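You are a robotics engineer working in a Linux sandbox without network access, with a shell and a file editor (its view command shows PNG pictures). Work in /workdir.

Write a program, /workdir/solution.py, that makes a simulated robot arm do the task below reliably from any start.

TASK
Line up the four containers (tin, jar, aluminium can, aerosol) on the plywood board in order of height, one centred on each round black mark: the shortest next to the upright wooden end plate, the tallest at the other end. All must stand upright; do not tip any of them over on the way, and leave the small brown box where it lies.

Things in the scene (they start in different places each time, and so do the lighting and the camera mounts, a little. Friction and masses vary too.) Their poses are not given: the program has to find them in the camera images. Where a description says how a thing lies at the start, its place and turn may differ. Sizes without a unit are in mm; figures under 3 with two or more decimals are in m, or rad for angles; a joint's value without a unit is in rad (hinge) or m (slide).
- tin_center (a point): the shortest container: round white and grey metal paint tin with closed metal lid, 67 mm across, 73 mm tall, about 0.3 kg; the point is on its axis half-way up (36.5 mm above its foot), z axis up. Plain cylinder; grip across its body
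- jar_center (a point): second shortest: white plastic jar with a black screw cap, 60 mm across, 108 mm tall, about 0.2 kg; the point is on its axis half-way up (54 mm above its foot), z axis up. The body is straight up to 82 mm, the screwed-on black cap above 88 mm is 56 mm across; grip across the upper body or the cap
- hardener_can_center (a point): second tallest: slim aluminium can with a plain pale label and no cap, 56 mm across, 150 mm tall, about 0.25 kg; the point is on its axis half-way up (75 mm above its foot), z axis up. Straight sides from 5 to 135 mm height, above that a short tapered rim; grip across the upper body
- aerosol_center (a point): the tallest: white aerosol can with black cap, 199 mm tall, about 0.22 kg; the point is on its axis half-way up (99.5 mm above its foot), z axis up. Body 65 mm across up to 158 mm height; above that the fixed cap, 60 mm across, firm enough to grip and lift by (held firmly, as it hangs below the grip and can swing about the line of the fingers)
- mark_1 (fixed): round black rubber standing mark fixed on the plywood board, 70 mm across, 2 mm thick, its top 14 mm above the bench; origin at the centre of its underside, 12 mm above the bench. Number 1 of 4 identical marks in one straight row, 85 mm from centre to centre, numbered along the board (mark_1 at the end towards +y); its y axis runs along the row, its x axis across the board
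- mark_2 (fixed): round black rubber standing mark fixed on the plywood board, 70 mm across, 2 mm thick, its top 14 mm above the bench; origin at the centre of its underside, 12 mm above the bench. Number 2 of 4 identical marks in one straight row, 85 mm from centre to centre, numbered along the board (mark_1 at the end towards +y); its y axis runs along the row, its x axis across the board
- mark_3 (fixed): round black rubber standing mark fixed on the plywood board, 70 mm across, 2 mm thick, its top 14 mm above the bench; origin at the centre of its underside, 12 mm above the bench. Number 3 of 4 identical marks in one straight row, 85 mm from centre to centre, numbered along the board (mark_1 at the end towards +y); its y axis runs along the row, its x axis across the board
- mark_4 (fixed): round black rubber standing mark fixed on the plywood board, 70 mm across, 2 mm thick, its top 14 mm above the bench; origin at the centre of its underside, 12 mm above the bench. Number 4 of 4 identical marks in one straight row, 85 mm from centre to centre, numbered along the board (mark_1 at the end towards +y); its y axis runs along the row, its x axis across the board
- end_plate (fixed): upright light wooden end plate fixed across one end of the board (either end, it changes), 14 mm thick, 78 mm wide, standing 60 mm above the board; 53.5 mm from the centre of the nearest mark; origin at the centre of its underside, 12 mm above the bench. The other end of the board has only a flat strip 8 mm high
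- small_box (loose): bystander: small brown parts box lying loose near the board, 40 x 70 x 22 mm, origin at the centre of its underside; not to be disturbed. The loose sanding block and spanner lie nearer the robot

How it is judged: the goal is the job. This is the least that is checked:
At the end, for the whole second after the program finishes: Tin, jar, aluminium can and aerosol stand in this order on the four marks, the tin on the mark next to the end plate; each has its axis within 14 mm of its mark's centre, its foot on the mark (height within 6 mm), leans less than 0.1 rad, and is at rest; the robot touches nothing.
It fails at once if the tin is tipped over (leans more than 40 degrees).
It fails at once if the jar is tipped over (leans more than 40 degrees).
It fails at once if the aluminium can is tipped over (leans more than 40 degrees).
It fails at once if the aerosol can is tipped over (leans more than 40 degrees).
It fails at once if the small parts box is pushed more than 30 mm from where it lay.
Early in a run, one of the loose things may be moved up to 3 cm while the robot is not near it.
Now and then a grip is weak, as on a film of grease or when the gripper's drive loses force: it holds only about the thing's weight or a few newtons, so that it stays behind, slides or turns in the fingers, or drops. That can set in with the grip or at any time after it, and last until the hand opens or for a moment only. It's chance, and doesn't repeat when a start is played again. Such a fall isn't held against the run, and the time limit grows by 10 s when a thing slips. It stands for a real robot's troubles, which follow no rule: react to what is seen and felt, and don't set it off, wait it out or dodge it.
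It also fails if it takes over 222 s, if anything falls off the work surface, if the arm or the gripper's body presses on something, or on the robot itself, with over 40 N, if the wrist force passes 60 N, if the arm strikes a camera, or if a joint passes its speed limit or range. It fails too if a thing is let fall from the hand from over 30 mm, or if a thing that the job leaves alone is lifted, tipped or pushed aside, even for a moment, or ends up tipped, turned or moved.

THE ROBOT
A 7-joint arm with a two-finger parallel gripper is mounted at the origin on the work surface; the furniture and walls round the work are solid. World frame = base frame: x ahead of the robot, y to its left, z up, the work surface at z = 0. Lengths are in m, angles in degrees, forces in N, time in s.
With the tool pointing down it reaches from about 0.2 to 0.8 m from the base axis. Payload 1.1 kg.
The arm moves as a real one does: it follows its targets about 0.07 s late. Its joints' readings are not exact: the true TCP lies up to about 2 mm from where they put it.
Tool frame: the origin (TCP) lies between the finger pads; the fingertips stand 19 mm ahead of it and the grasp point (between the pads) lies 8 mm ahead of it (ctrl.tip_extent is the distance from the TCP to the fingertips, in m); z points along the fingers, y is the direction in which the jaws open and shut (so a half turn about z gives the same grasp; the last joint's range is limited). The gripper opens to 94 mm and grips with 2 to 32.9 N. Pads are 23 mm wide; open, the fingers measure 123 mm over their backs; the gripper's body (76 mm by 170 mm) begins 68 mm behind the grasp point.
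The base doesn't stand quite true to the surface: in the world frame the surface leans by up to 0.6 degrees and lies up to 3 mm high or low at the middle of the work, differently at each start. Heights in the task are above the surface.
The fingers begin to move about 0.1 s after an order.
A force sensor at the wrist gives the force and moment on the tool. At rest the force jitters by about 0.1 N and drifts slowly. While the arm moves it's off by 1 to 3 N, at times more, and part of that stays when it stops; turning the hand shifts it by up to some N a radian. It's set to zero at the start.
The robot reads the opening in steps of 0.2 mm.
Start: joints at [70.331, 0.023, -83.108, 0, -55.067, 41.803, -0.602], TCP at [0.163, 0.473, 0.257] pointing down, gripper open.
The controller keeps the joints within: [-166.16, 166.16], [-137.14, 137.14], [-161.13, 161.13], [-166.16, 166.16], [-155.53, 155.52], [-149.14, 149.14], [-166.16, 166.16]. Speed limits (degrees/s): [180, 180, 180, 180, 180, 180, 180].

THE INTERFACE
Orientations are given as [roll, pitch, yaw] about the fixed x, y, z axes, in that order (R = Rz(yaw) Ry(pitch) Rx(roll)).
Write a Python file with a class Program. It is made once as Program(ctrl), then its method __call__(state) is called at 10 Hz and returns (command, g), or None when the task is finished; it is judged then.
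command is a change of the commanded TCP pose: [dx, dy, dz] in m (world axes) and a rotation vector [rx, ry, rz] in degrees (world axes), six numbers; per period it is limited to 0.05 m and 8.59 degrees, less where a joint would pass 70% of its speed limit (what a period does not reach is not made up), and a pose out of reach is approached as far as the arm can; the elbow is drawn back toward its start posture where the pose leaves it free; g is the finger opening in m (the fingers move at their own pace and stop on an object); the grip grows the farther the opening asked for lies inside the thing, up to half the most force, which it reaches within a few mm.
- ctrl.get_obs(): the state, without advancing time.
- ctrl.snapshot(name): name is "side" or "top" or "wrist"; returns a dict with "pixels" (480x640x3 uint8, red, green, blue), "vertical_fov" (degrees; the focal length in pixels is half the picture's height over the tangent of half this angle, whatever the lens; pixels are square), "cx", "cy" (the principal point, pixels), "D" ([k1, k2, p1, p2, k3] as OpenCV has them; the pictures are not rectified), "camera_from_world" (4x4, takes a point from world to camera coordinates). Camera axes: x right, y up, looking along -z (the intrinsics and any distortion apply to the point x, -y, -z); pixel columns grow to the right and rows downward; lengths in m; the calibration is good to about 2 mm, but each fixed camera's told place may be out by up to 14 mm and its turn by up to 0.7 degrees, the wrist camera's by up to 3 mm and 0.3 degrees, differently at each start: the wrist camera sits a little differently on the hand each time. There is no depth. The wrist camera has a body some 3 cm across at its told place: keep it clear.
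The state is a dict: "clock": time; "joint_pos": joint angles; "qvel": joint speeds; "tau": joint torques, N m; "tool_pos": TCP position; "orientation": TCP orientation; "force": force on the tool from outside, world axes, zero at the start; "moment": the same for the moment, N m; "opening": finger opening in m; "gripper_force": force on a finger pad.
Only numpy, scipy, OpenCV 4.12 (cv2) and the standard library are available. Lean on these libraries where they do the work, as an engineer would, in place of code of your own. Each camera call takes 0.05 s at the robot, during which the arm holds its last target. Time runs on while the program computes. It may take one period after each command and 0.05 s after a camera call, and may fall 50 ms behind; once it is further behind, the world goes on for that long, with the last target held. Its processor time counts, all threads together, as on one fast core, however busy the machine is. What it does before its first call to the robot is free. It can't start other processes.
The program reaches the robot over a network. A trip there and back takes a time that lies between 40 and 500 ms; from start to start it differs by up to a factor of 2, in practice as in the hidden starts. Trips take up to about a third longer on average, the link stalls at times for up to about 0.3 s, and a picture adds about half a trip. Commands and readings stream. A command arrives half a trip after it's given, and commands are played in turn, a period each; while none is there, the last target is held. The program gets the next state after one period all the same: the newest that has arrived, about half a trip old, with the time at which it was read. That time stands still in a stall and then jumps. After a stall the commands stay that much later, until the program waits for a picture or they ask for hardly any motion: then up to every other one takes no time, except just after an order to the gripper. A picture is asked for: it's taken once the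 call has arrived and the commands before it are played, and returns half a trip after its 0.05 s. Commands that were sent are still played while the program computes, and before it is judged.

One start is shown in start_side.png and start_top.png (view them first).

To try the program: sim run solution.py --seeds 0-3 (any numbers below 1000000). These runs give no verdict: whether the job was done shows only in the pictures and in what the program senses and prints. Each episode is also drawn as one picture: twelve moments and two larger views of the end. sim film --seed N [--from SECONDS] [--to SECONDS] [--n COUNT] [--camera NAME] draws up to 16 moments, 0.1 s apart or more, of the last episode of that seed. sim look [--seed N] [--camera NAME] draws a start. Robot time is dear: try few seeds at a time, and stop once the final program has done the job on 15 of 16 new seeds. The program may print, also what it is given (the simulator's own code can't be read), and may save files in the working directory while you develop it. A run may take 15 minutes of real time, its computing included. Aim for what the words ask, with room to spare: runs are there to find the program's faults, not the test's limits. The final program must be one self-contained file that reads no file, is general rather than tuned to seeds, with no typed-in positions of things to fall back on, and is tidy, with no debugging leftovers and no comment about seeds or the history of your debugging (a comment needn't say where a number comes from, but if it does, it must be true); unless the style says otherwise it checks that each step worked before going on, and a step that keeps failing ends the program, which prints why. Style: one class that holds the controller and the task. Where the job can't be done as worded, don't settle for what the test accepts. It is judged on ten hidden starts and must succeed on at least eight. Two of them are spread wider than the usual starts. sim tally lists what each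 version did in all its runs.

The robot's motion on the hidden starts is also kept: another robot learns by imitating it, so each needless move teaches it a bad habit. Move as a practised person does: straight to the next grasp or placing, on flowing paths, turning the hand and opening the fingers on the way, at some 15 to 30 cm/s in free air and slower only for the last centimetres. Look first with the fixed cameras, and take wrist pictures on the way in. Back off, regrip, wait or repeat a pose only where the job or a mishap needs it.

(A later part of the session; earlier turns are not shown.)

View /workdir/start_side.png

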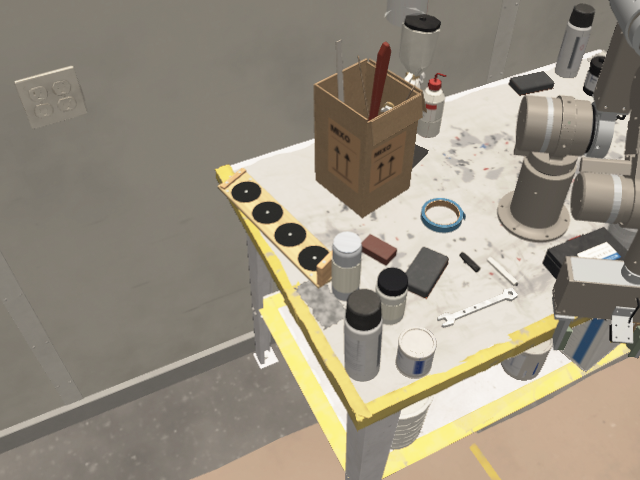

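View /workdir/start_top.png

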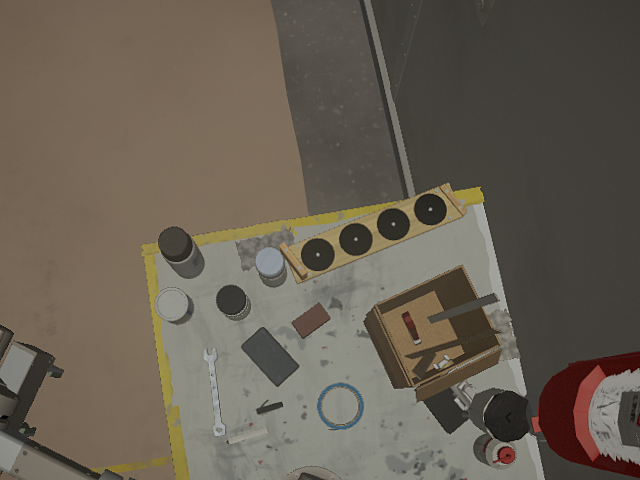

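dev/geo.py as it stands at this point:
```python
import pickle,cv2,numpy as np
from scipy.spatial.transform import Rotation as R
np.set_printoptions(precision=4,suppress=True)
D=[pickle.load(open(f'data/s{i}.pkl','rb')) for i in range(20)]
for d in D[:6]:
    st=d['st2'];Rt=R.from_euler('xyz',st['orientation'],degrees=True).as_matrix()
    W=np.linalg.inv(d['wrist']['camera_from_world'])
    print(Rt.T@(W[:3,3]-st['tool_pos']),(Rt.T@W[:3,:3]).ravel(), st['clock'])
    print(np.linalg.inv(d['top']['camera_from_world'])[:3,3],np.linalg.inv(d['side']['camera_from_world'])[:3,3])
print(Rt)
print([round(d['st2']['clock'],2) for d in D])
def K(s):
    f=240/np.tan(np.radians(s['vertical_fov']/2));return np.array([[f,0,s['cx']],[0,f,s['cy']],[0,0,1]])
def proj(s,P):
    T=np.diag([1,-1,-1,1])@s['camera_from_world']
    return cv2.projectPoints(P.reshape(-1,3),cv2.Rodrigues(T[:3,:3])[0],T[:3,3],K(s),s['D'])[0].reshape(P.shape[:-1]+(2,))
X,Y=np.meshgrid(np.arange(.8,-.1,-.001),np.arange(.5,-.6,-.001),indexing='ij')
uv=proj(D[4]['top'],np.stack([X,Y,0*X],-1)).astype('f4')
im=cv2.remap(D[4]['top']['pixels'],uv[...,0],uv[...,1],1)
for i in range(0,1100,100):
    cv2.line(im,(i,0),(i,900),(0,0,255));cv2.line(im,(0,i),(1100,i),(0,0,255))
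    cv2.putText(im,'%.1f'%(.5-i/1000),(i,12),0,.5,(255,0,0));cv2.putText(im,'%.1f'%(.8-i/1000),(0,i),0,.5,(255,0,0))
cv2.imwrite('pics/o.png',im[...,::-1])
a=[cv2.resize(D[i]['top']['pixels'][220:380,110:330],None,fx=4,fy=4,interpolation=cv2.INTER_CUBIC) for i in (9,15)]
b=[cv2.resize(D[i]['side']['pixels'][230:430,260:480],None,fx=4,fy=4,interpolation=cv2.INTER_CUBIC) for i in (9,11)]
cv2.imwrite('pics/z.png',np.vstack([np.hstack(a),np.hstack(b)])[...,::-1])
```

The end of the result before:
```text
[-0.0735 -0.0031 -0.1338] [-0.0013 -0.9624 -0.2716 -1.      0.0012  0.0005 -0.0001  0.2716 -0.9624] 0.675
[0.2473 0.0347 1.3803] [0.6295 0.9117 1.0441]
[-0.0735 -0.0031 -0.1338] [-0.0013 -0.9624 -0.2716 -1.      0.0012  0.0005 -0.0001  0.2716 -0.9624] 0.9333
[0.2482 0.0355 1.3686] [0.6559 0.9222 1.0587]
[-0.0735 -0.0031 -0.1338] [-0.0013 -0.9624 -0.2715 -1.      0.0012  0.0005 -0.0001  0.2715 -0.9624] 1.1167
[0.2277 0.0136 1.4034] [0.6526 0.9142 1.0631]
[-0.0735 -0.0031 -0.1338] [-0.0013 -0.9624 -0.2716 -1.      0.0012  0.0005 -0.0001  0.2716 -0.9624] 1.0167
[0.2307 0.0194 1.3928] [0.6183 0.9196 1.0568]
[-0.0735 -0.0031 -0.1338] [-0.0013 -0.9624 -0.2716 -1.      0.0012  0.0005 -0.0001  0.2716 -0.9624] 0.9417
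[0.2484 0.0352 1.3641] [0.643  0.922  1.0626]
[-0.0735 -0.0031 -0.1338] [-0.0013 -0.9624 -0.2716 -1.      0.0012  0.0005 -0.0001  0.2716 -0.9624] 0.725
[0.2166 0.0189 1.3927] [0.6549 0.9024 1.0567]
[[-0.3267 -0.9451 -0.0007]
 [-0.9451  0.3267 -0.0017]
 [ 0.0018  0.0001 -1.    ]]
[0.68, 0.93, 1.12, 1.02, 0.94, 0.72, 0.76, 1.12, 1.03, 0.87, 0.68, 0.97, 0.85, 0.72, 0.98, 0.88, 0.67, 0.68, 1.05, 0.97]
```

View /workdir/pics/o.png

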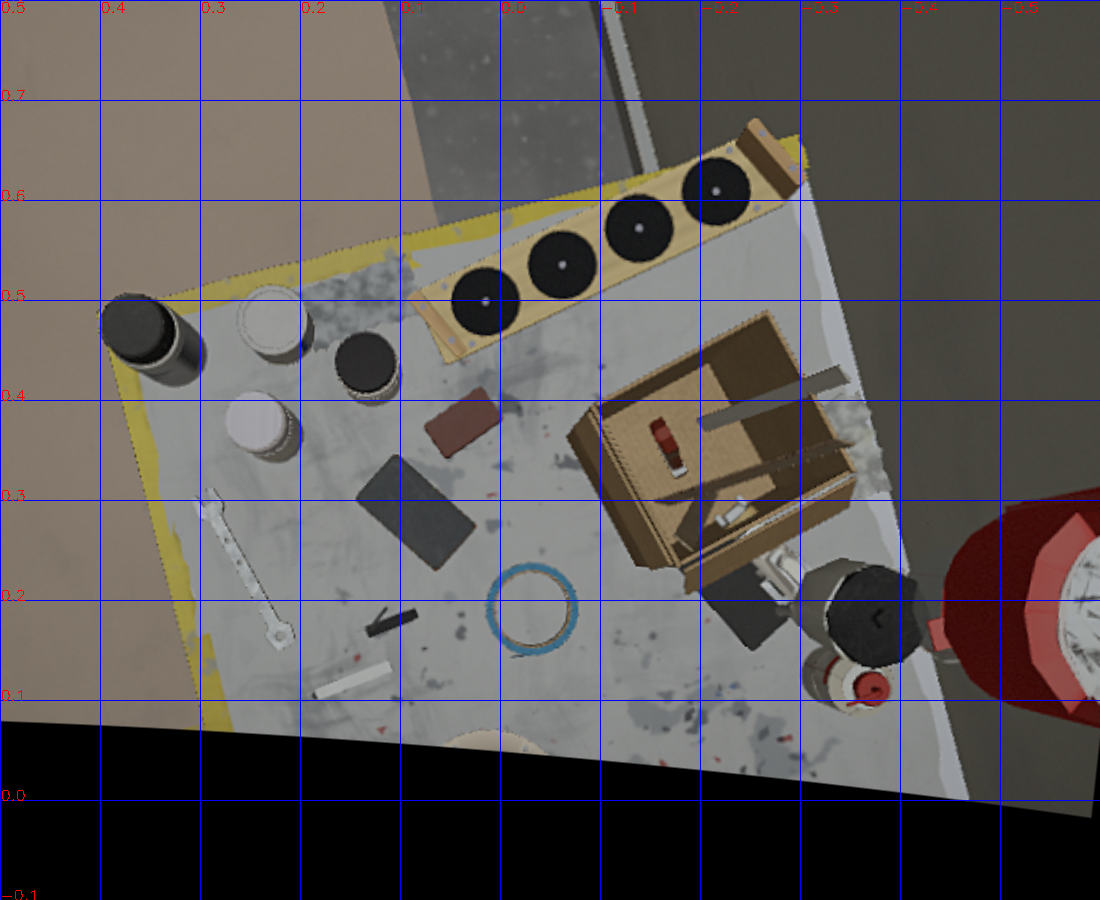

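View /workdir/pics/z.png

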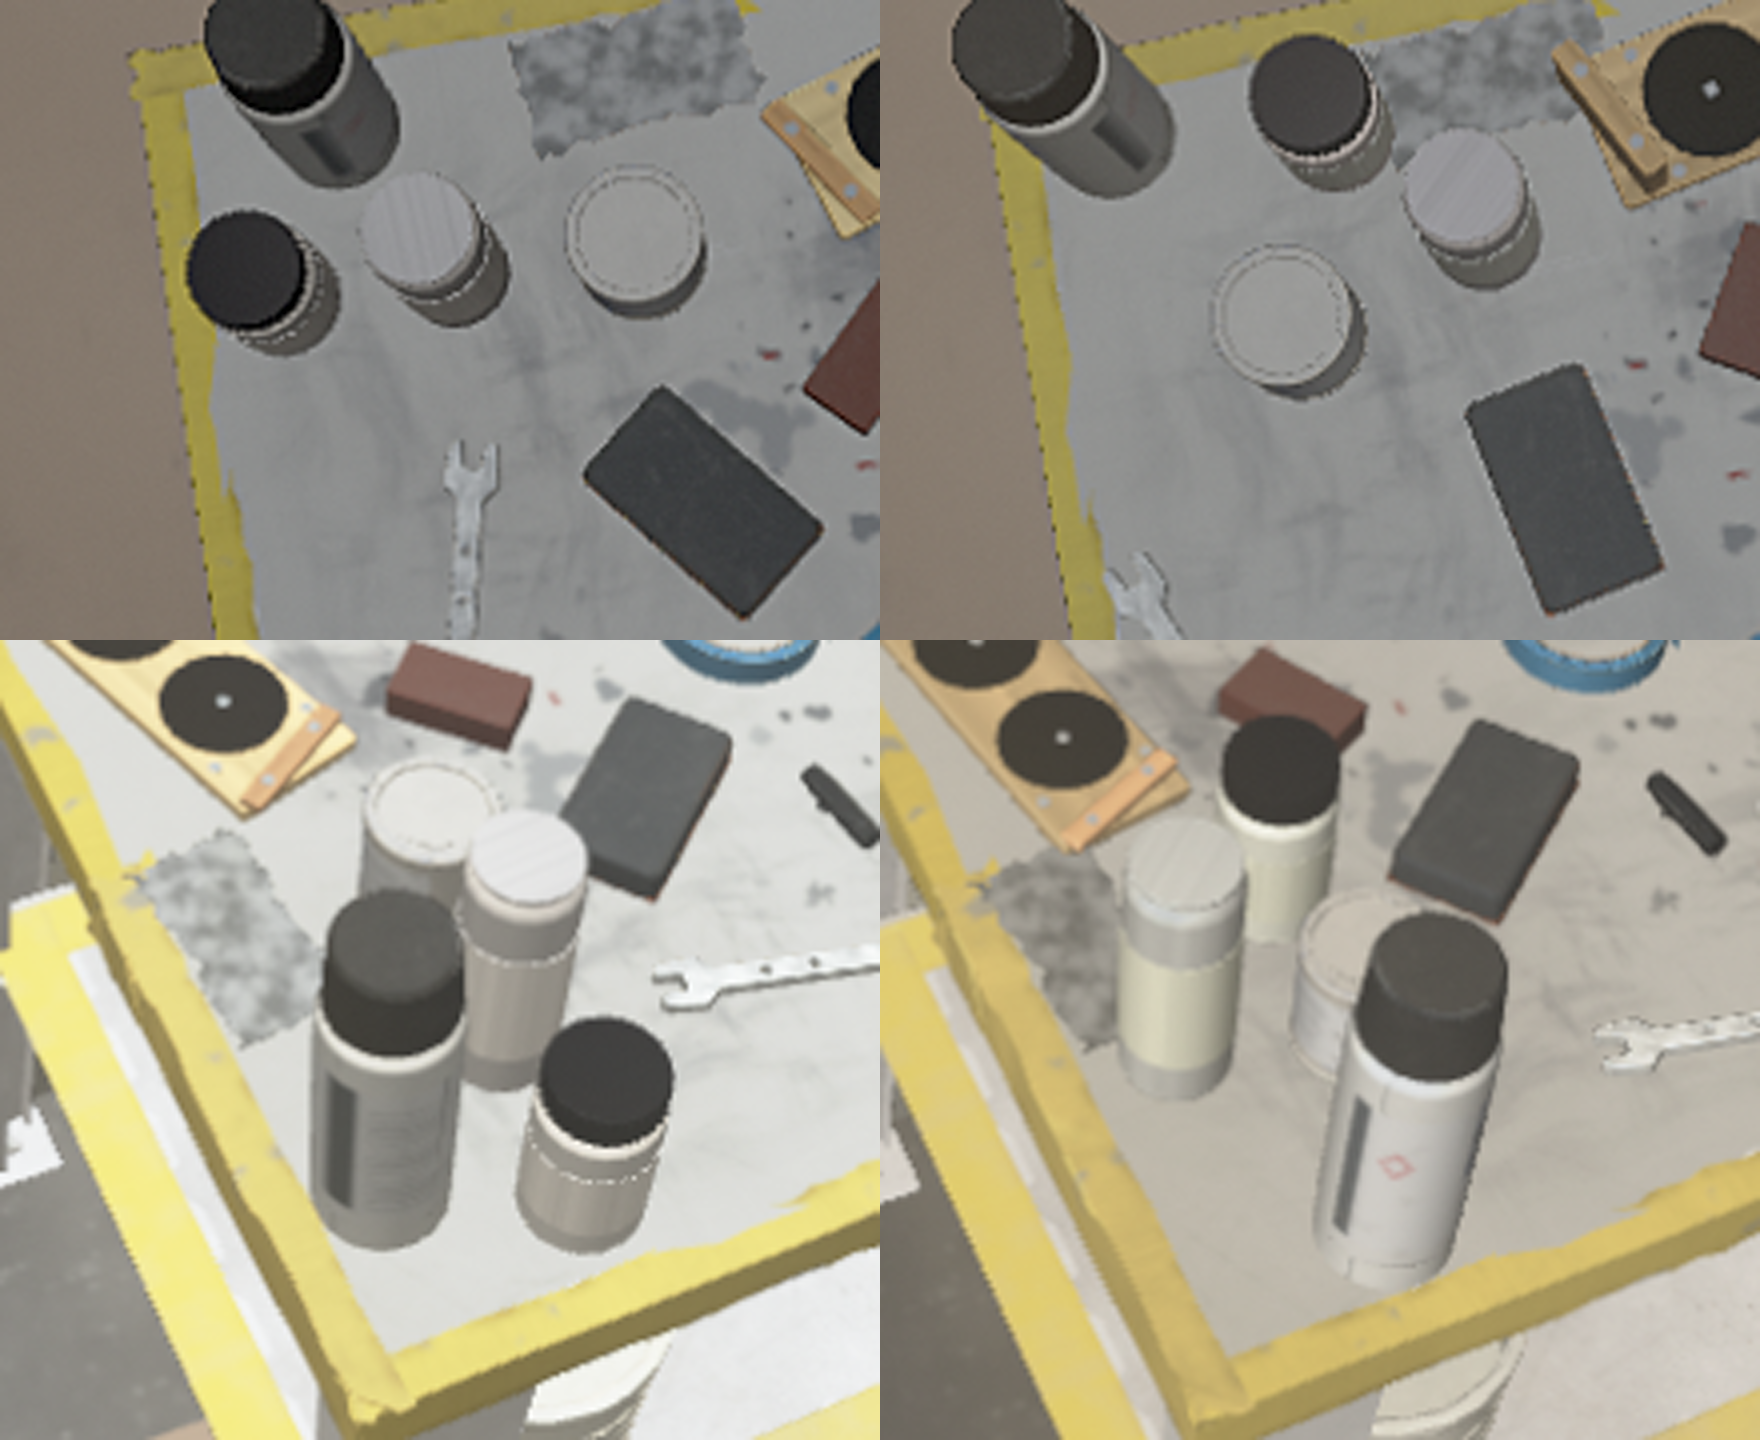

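```bash
cd /workdir; cat > dev/fly.py <<'E'
import numpy as np, pickle
from scipy.spatial.transform import Rotation as R
class Program:
    def __init__(s, ctrl):
        s.c=ctrl; s.g=s.run(); s.log=[]; s.snaps=[]
    def __call__(s, st):
        s.st=st; s.log.append(st); return next(s.g,None)
    def go(s,p,yaw,T,g=.094):
        p=np.array(p); n=int(T*10); u=np.linspace(0,1,n+1); u=np.diff(u**3*(10-15*u+6*u*u))
        for k in u: yield np.r_[(p-s.p)*k,0,0,(yaw-s.y)*k],g
        s.p,s.y=p,yaw
        s.snaps.append({n:s.c.snapshot(n) for n in ('wrist','side','top')}); st=s.c.get_obs(); s.snaps[-1]['st']=st
        print(st['clock'],p,st['tool_pos'].round(4),st['orientation'].round(1),st['joint_pos'].round(0),st['force'].round(1))
    def run(s):
        s.p=s.st['tool_pos'].copy(); s.y=s.st['orientation'][2]
        yield from s.go([.44,.32,.31],-65,2)
        yield from s.go([.48,.22,.26],-65,1)
        yield from s.go([.53,-.05,.3],-65,2)
        yield from s.go([.6,-.2,.2],-65,2)
        yield from s.go([.5,.05,.28],-155,2)
        yield from s.go([.44,.25,.28],-245,2)
        yield from s.go([.5,.01,.26],-245,2,.06)
        yield from s.go([.6,-.2,.14],-245,2,.06)
        pickle.dump((s.snaps,s.log),open('/workdir/data/fly.pkl','wb'))
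E
sim run dev/fly.py --seeds 4; cat > dev/v.py <<'E'
import pickle,cv2,numpy as np
S,L=pickle.load(open('data/fly.pkl','rb'))
for n in ('wrist','side'):
    ims=[s[n]['pixels'] for s in S]+[S[-1]['top']['pixels']]
    cv2.imwrite(f'pics/f_{n}.png',np.vstack([np.hstack(ims[i:i+3]) for i in (0,3,6)])[...,::-1])
E
python3 dev/v.py
```

View /workdir/pics/f_wrist.png

View /workdir/pics/f_side.png

```text
seed 4: ran (24.91 s)
  peaks (forces smoothed over 0.04 s; joint_speed as a share of its limit): {'wrist_N': 0.87, 'joint_speed': 0.59}
  printed:
    2.9667 [0.44 0.32 0.31] [0.4401 0.3204 0.3108] [180.   0. -65.] [ 35.   7. -70.   0. -54.  49. -80.] [0.3 0.3 0.2]
    5.125 [0.48 0.22 0.26] [0.4802 0.2197 0.2605] [180.    0.  -65.1] [ 24.   5. -78.   0. -53.  44. -91.] [ 0.7 -0.  -0. ]
    8.2 [ 0.53 -0.05  0.3 ] [ 0.5302 -0.0498  0.3008] [-180.    0.  -65.] [  -6.    5.  -73.    0.  -54.   48. -121.] [ 1.   0.2 -0.3]
    11.2583 [ 0.6 -0.2  0.2] [ 0.6002 -0.1997  0.2011] [-180.   -0.  -65.] [ -19.   22.  -66.    0.  -46.   46. -134.] [ 0.3 -0.1  0.4]
    14.3167 [0.5  0.05 0.28] [0.5002 0.0504 0.2808] [ 180.    0. -155.] [  5.   0. -80.   0. -55.  44. -20.] [ 0.5  0.9 -0.1]
    17.3917 [0.44 0.25 0.28] [0.4401 0.2505 0.2808] [-180.   -0.  115.] [ 29.   1. -79.   0. -55.  44.  94.] [0.7 1.1 0.1]
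    20.45 [0.5  0.01 0.26] [0.5002 0.0099 0.2608] [-180.    0.  115.] [  1.   0. -83.  -0. -55.  42.  66.] [0.8 1.6 0.2]
    23.5083 [ 0.6  -0.2   0.14] [ 0.6002 -0.1996  0.1411] [180.  -0. 115.] [-19.  24. -71.   0. -44.  41.  46.] [ 1.   1.  -0.1]
seed 4 drawn, picture: /workdir/pics/film_21_4.png
1 run
```

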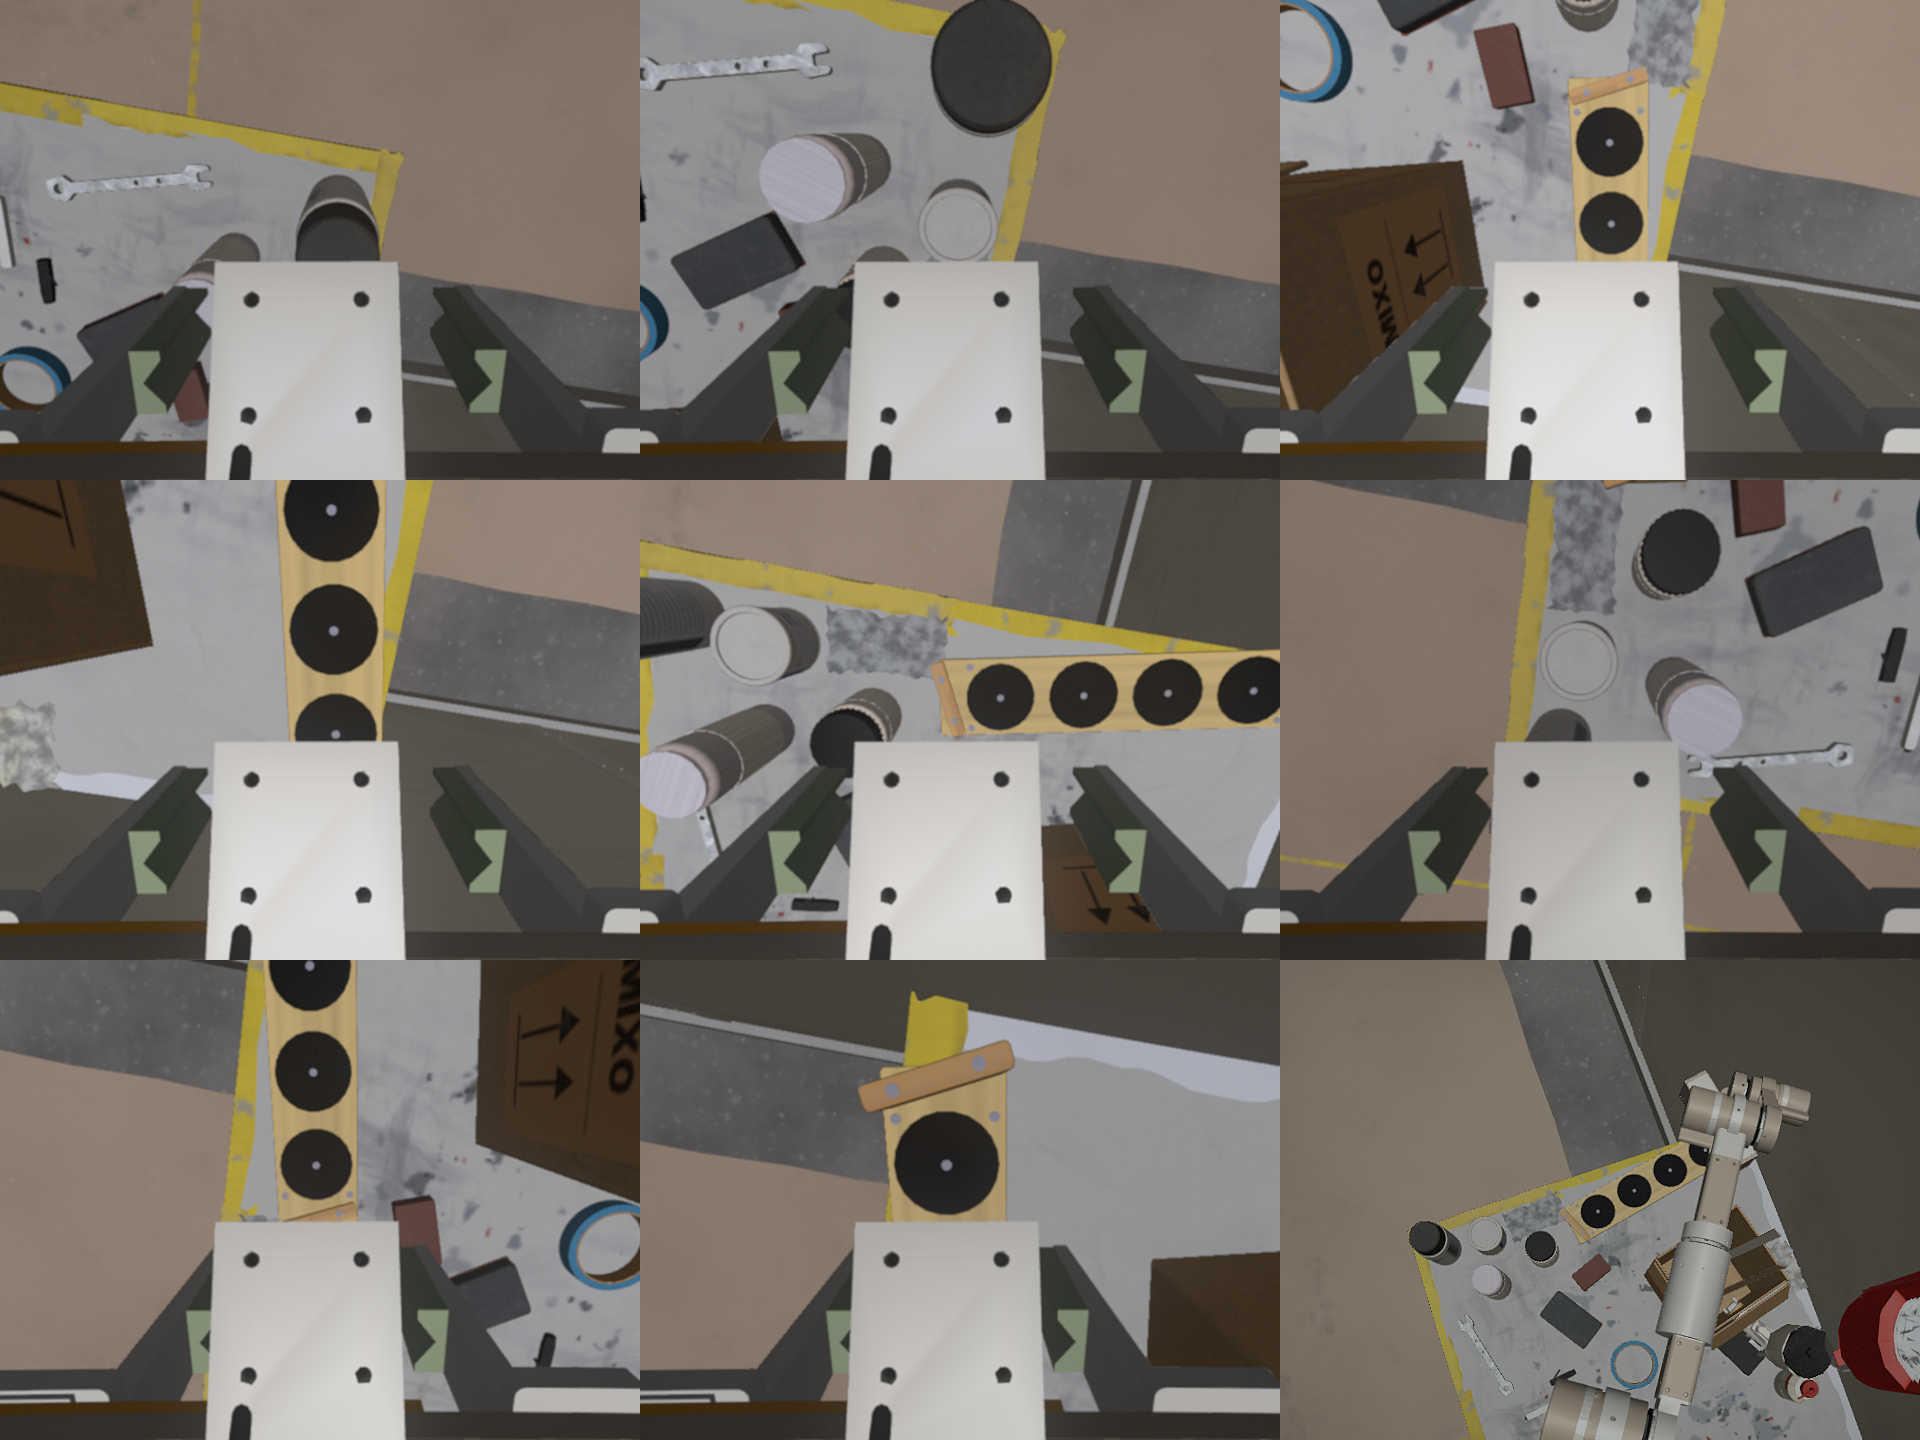

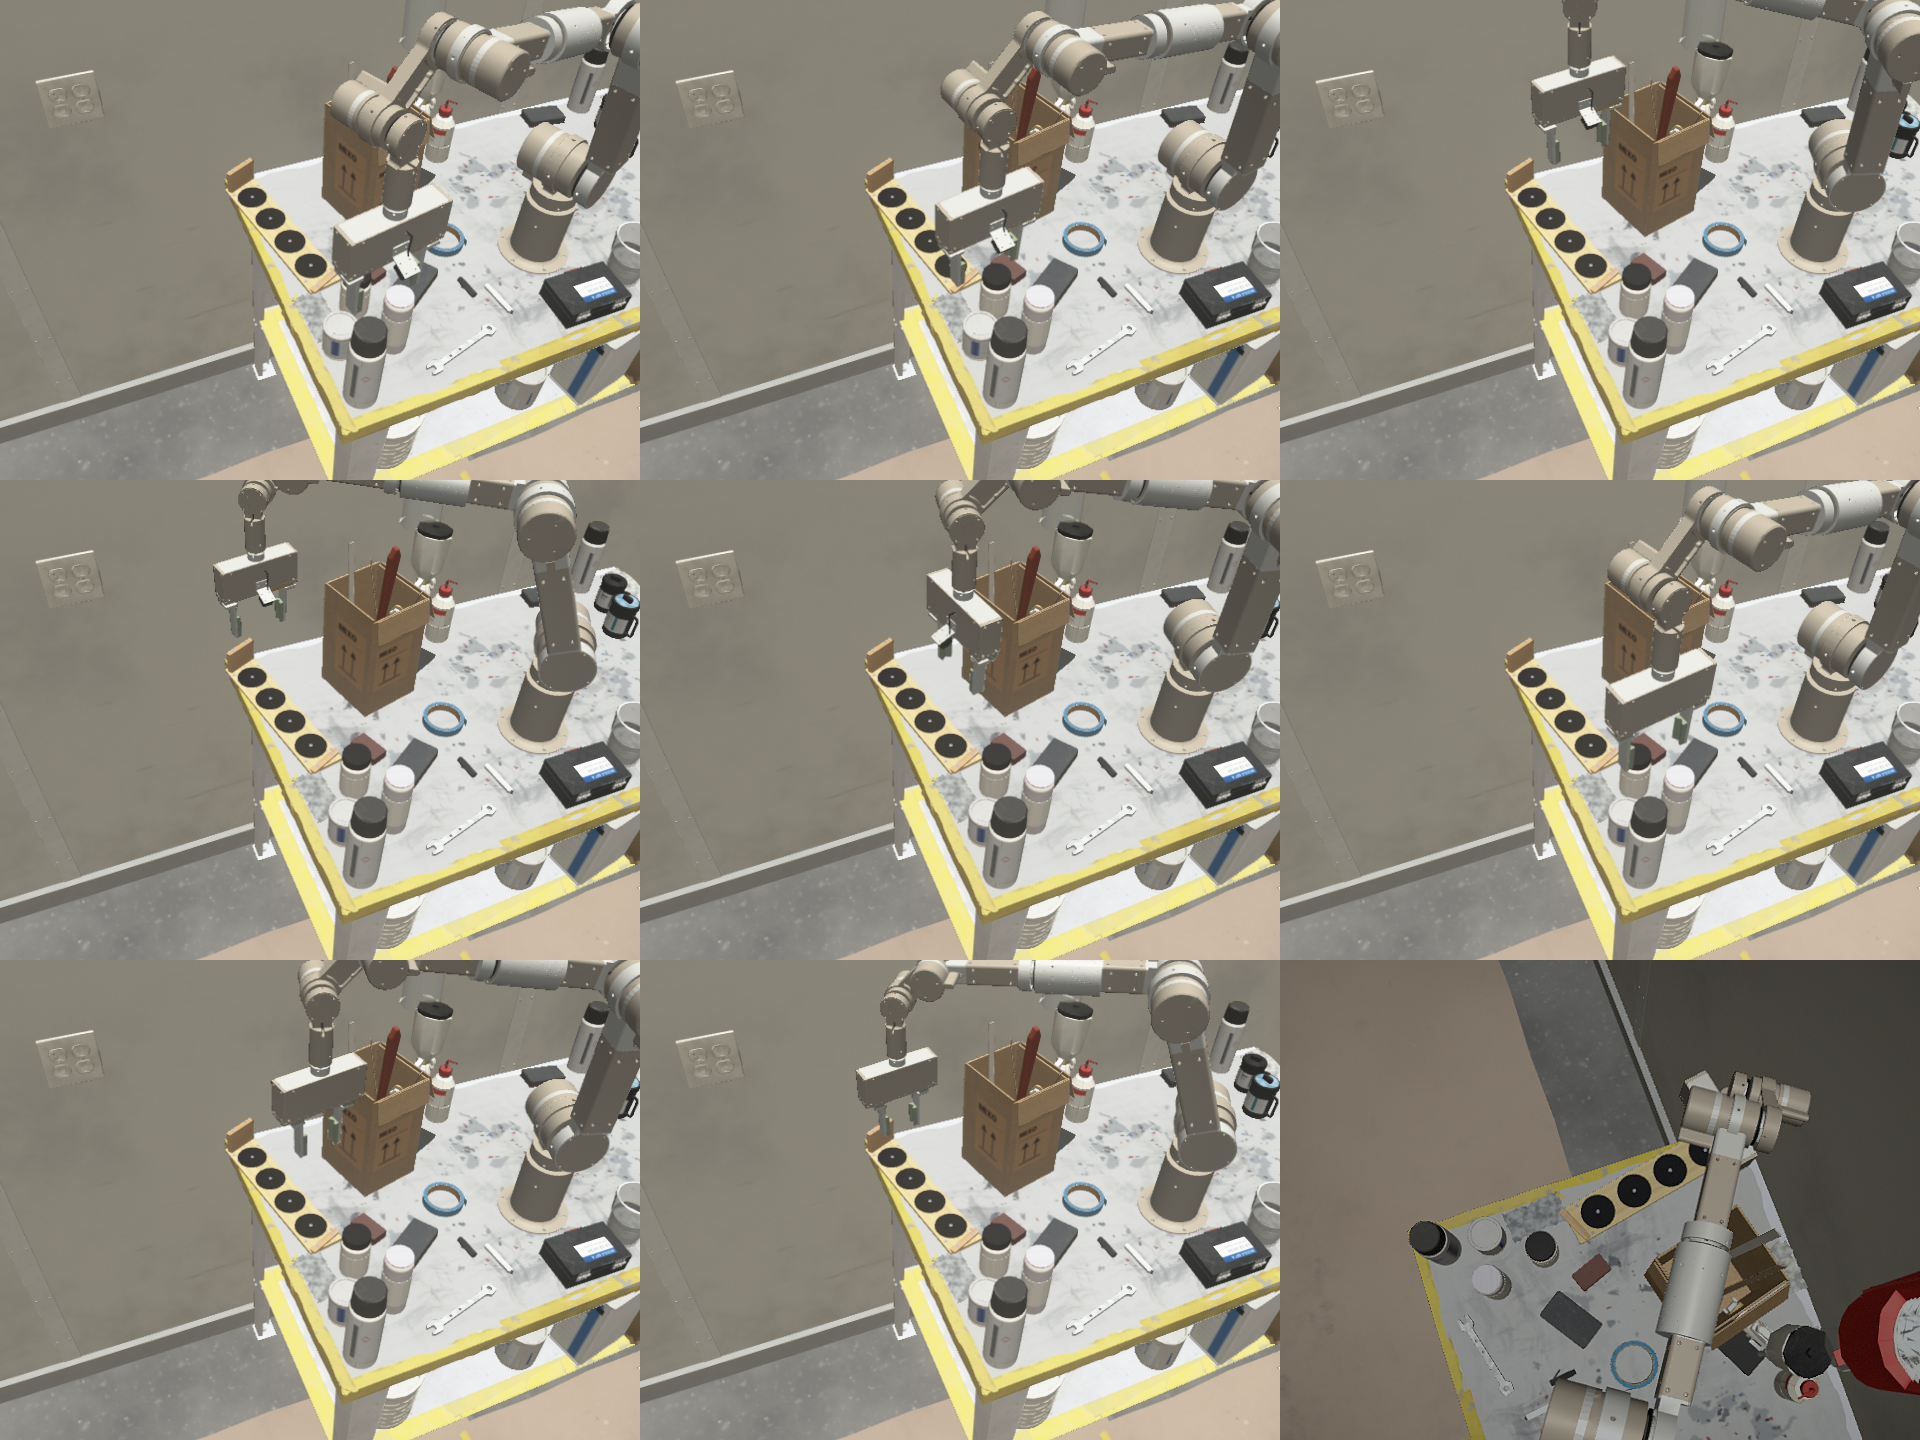

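```bash
cd /workdir; cat > dev/tri.py <<'E'
import pickle,cv2,numpy as np
exec(open('dev/geo.py').read().split('for d in D')[0]); 
S,L=pickle.load(open('data/fly.pkl','rb'))
a=[cv2.resize(S[4]['side']['pixels'][80:230,260:400],None,fx=6,fy=6,interpolation=cv2.INTER_CUBIC),cv2.resize(S[3]['side']['pixels'][30:180,190:330],None,fx=6,fy=6,interpolation=cv2.INTER_CUBIC)]
cv2.imwrite('pics/z.png',np.hstack(a)[...,::-1])
for d in D:
    g=d['wrist']['pixels'].astype(float).mean(2)
    print(200+np.abs(np.diff(g[200:310,260:360].mean(1))).argmax(),end=' ')
E
python3 dev/tri.py
```

View /workdir/pics/z.png

```text
283 279 284 272 261 254 276 271 276 274 279 283 268 276 281 269 284 263 287 277
```

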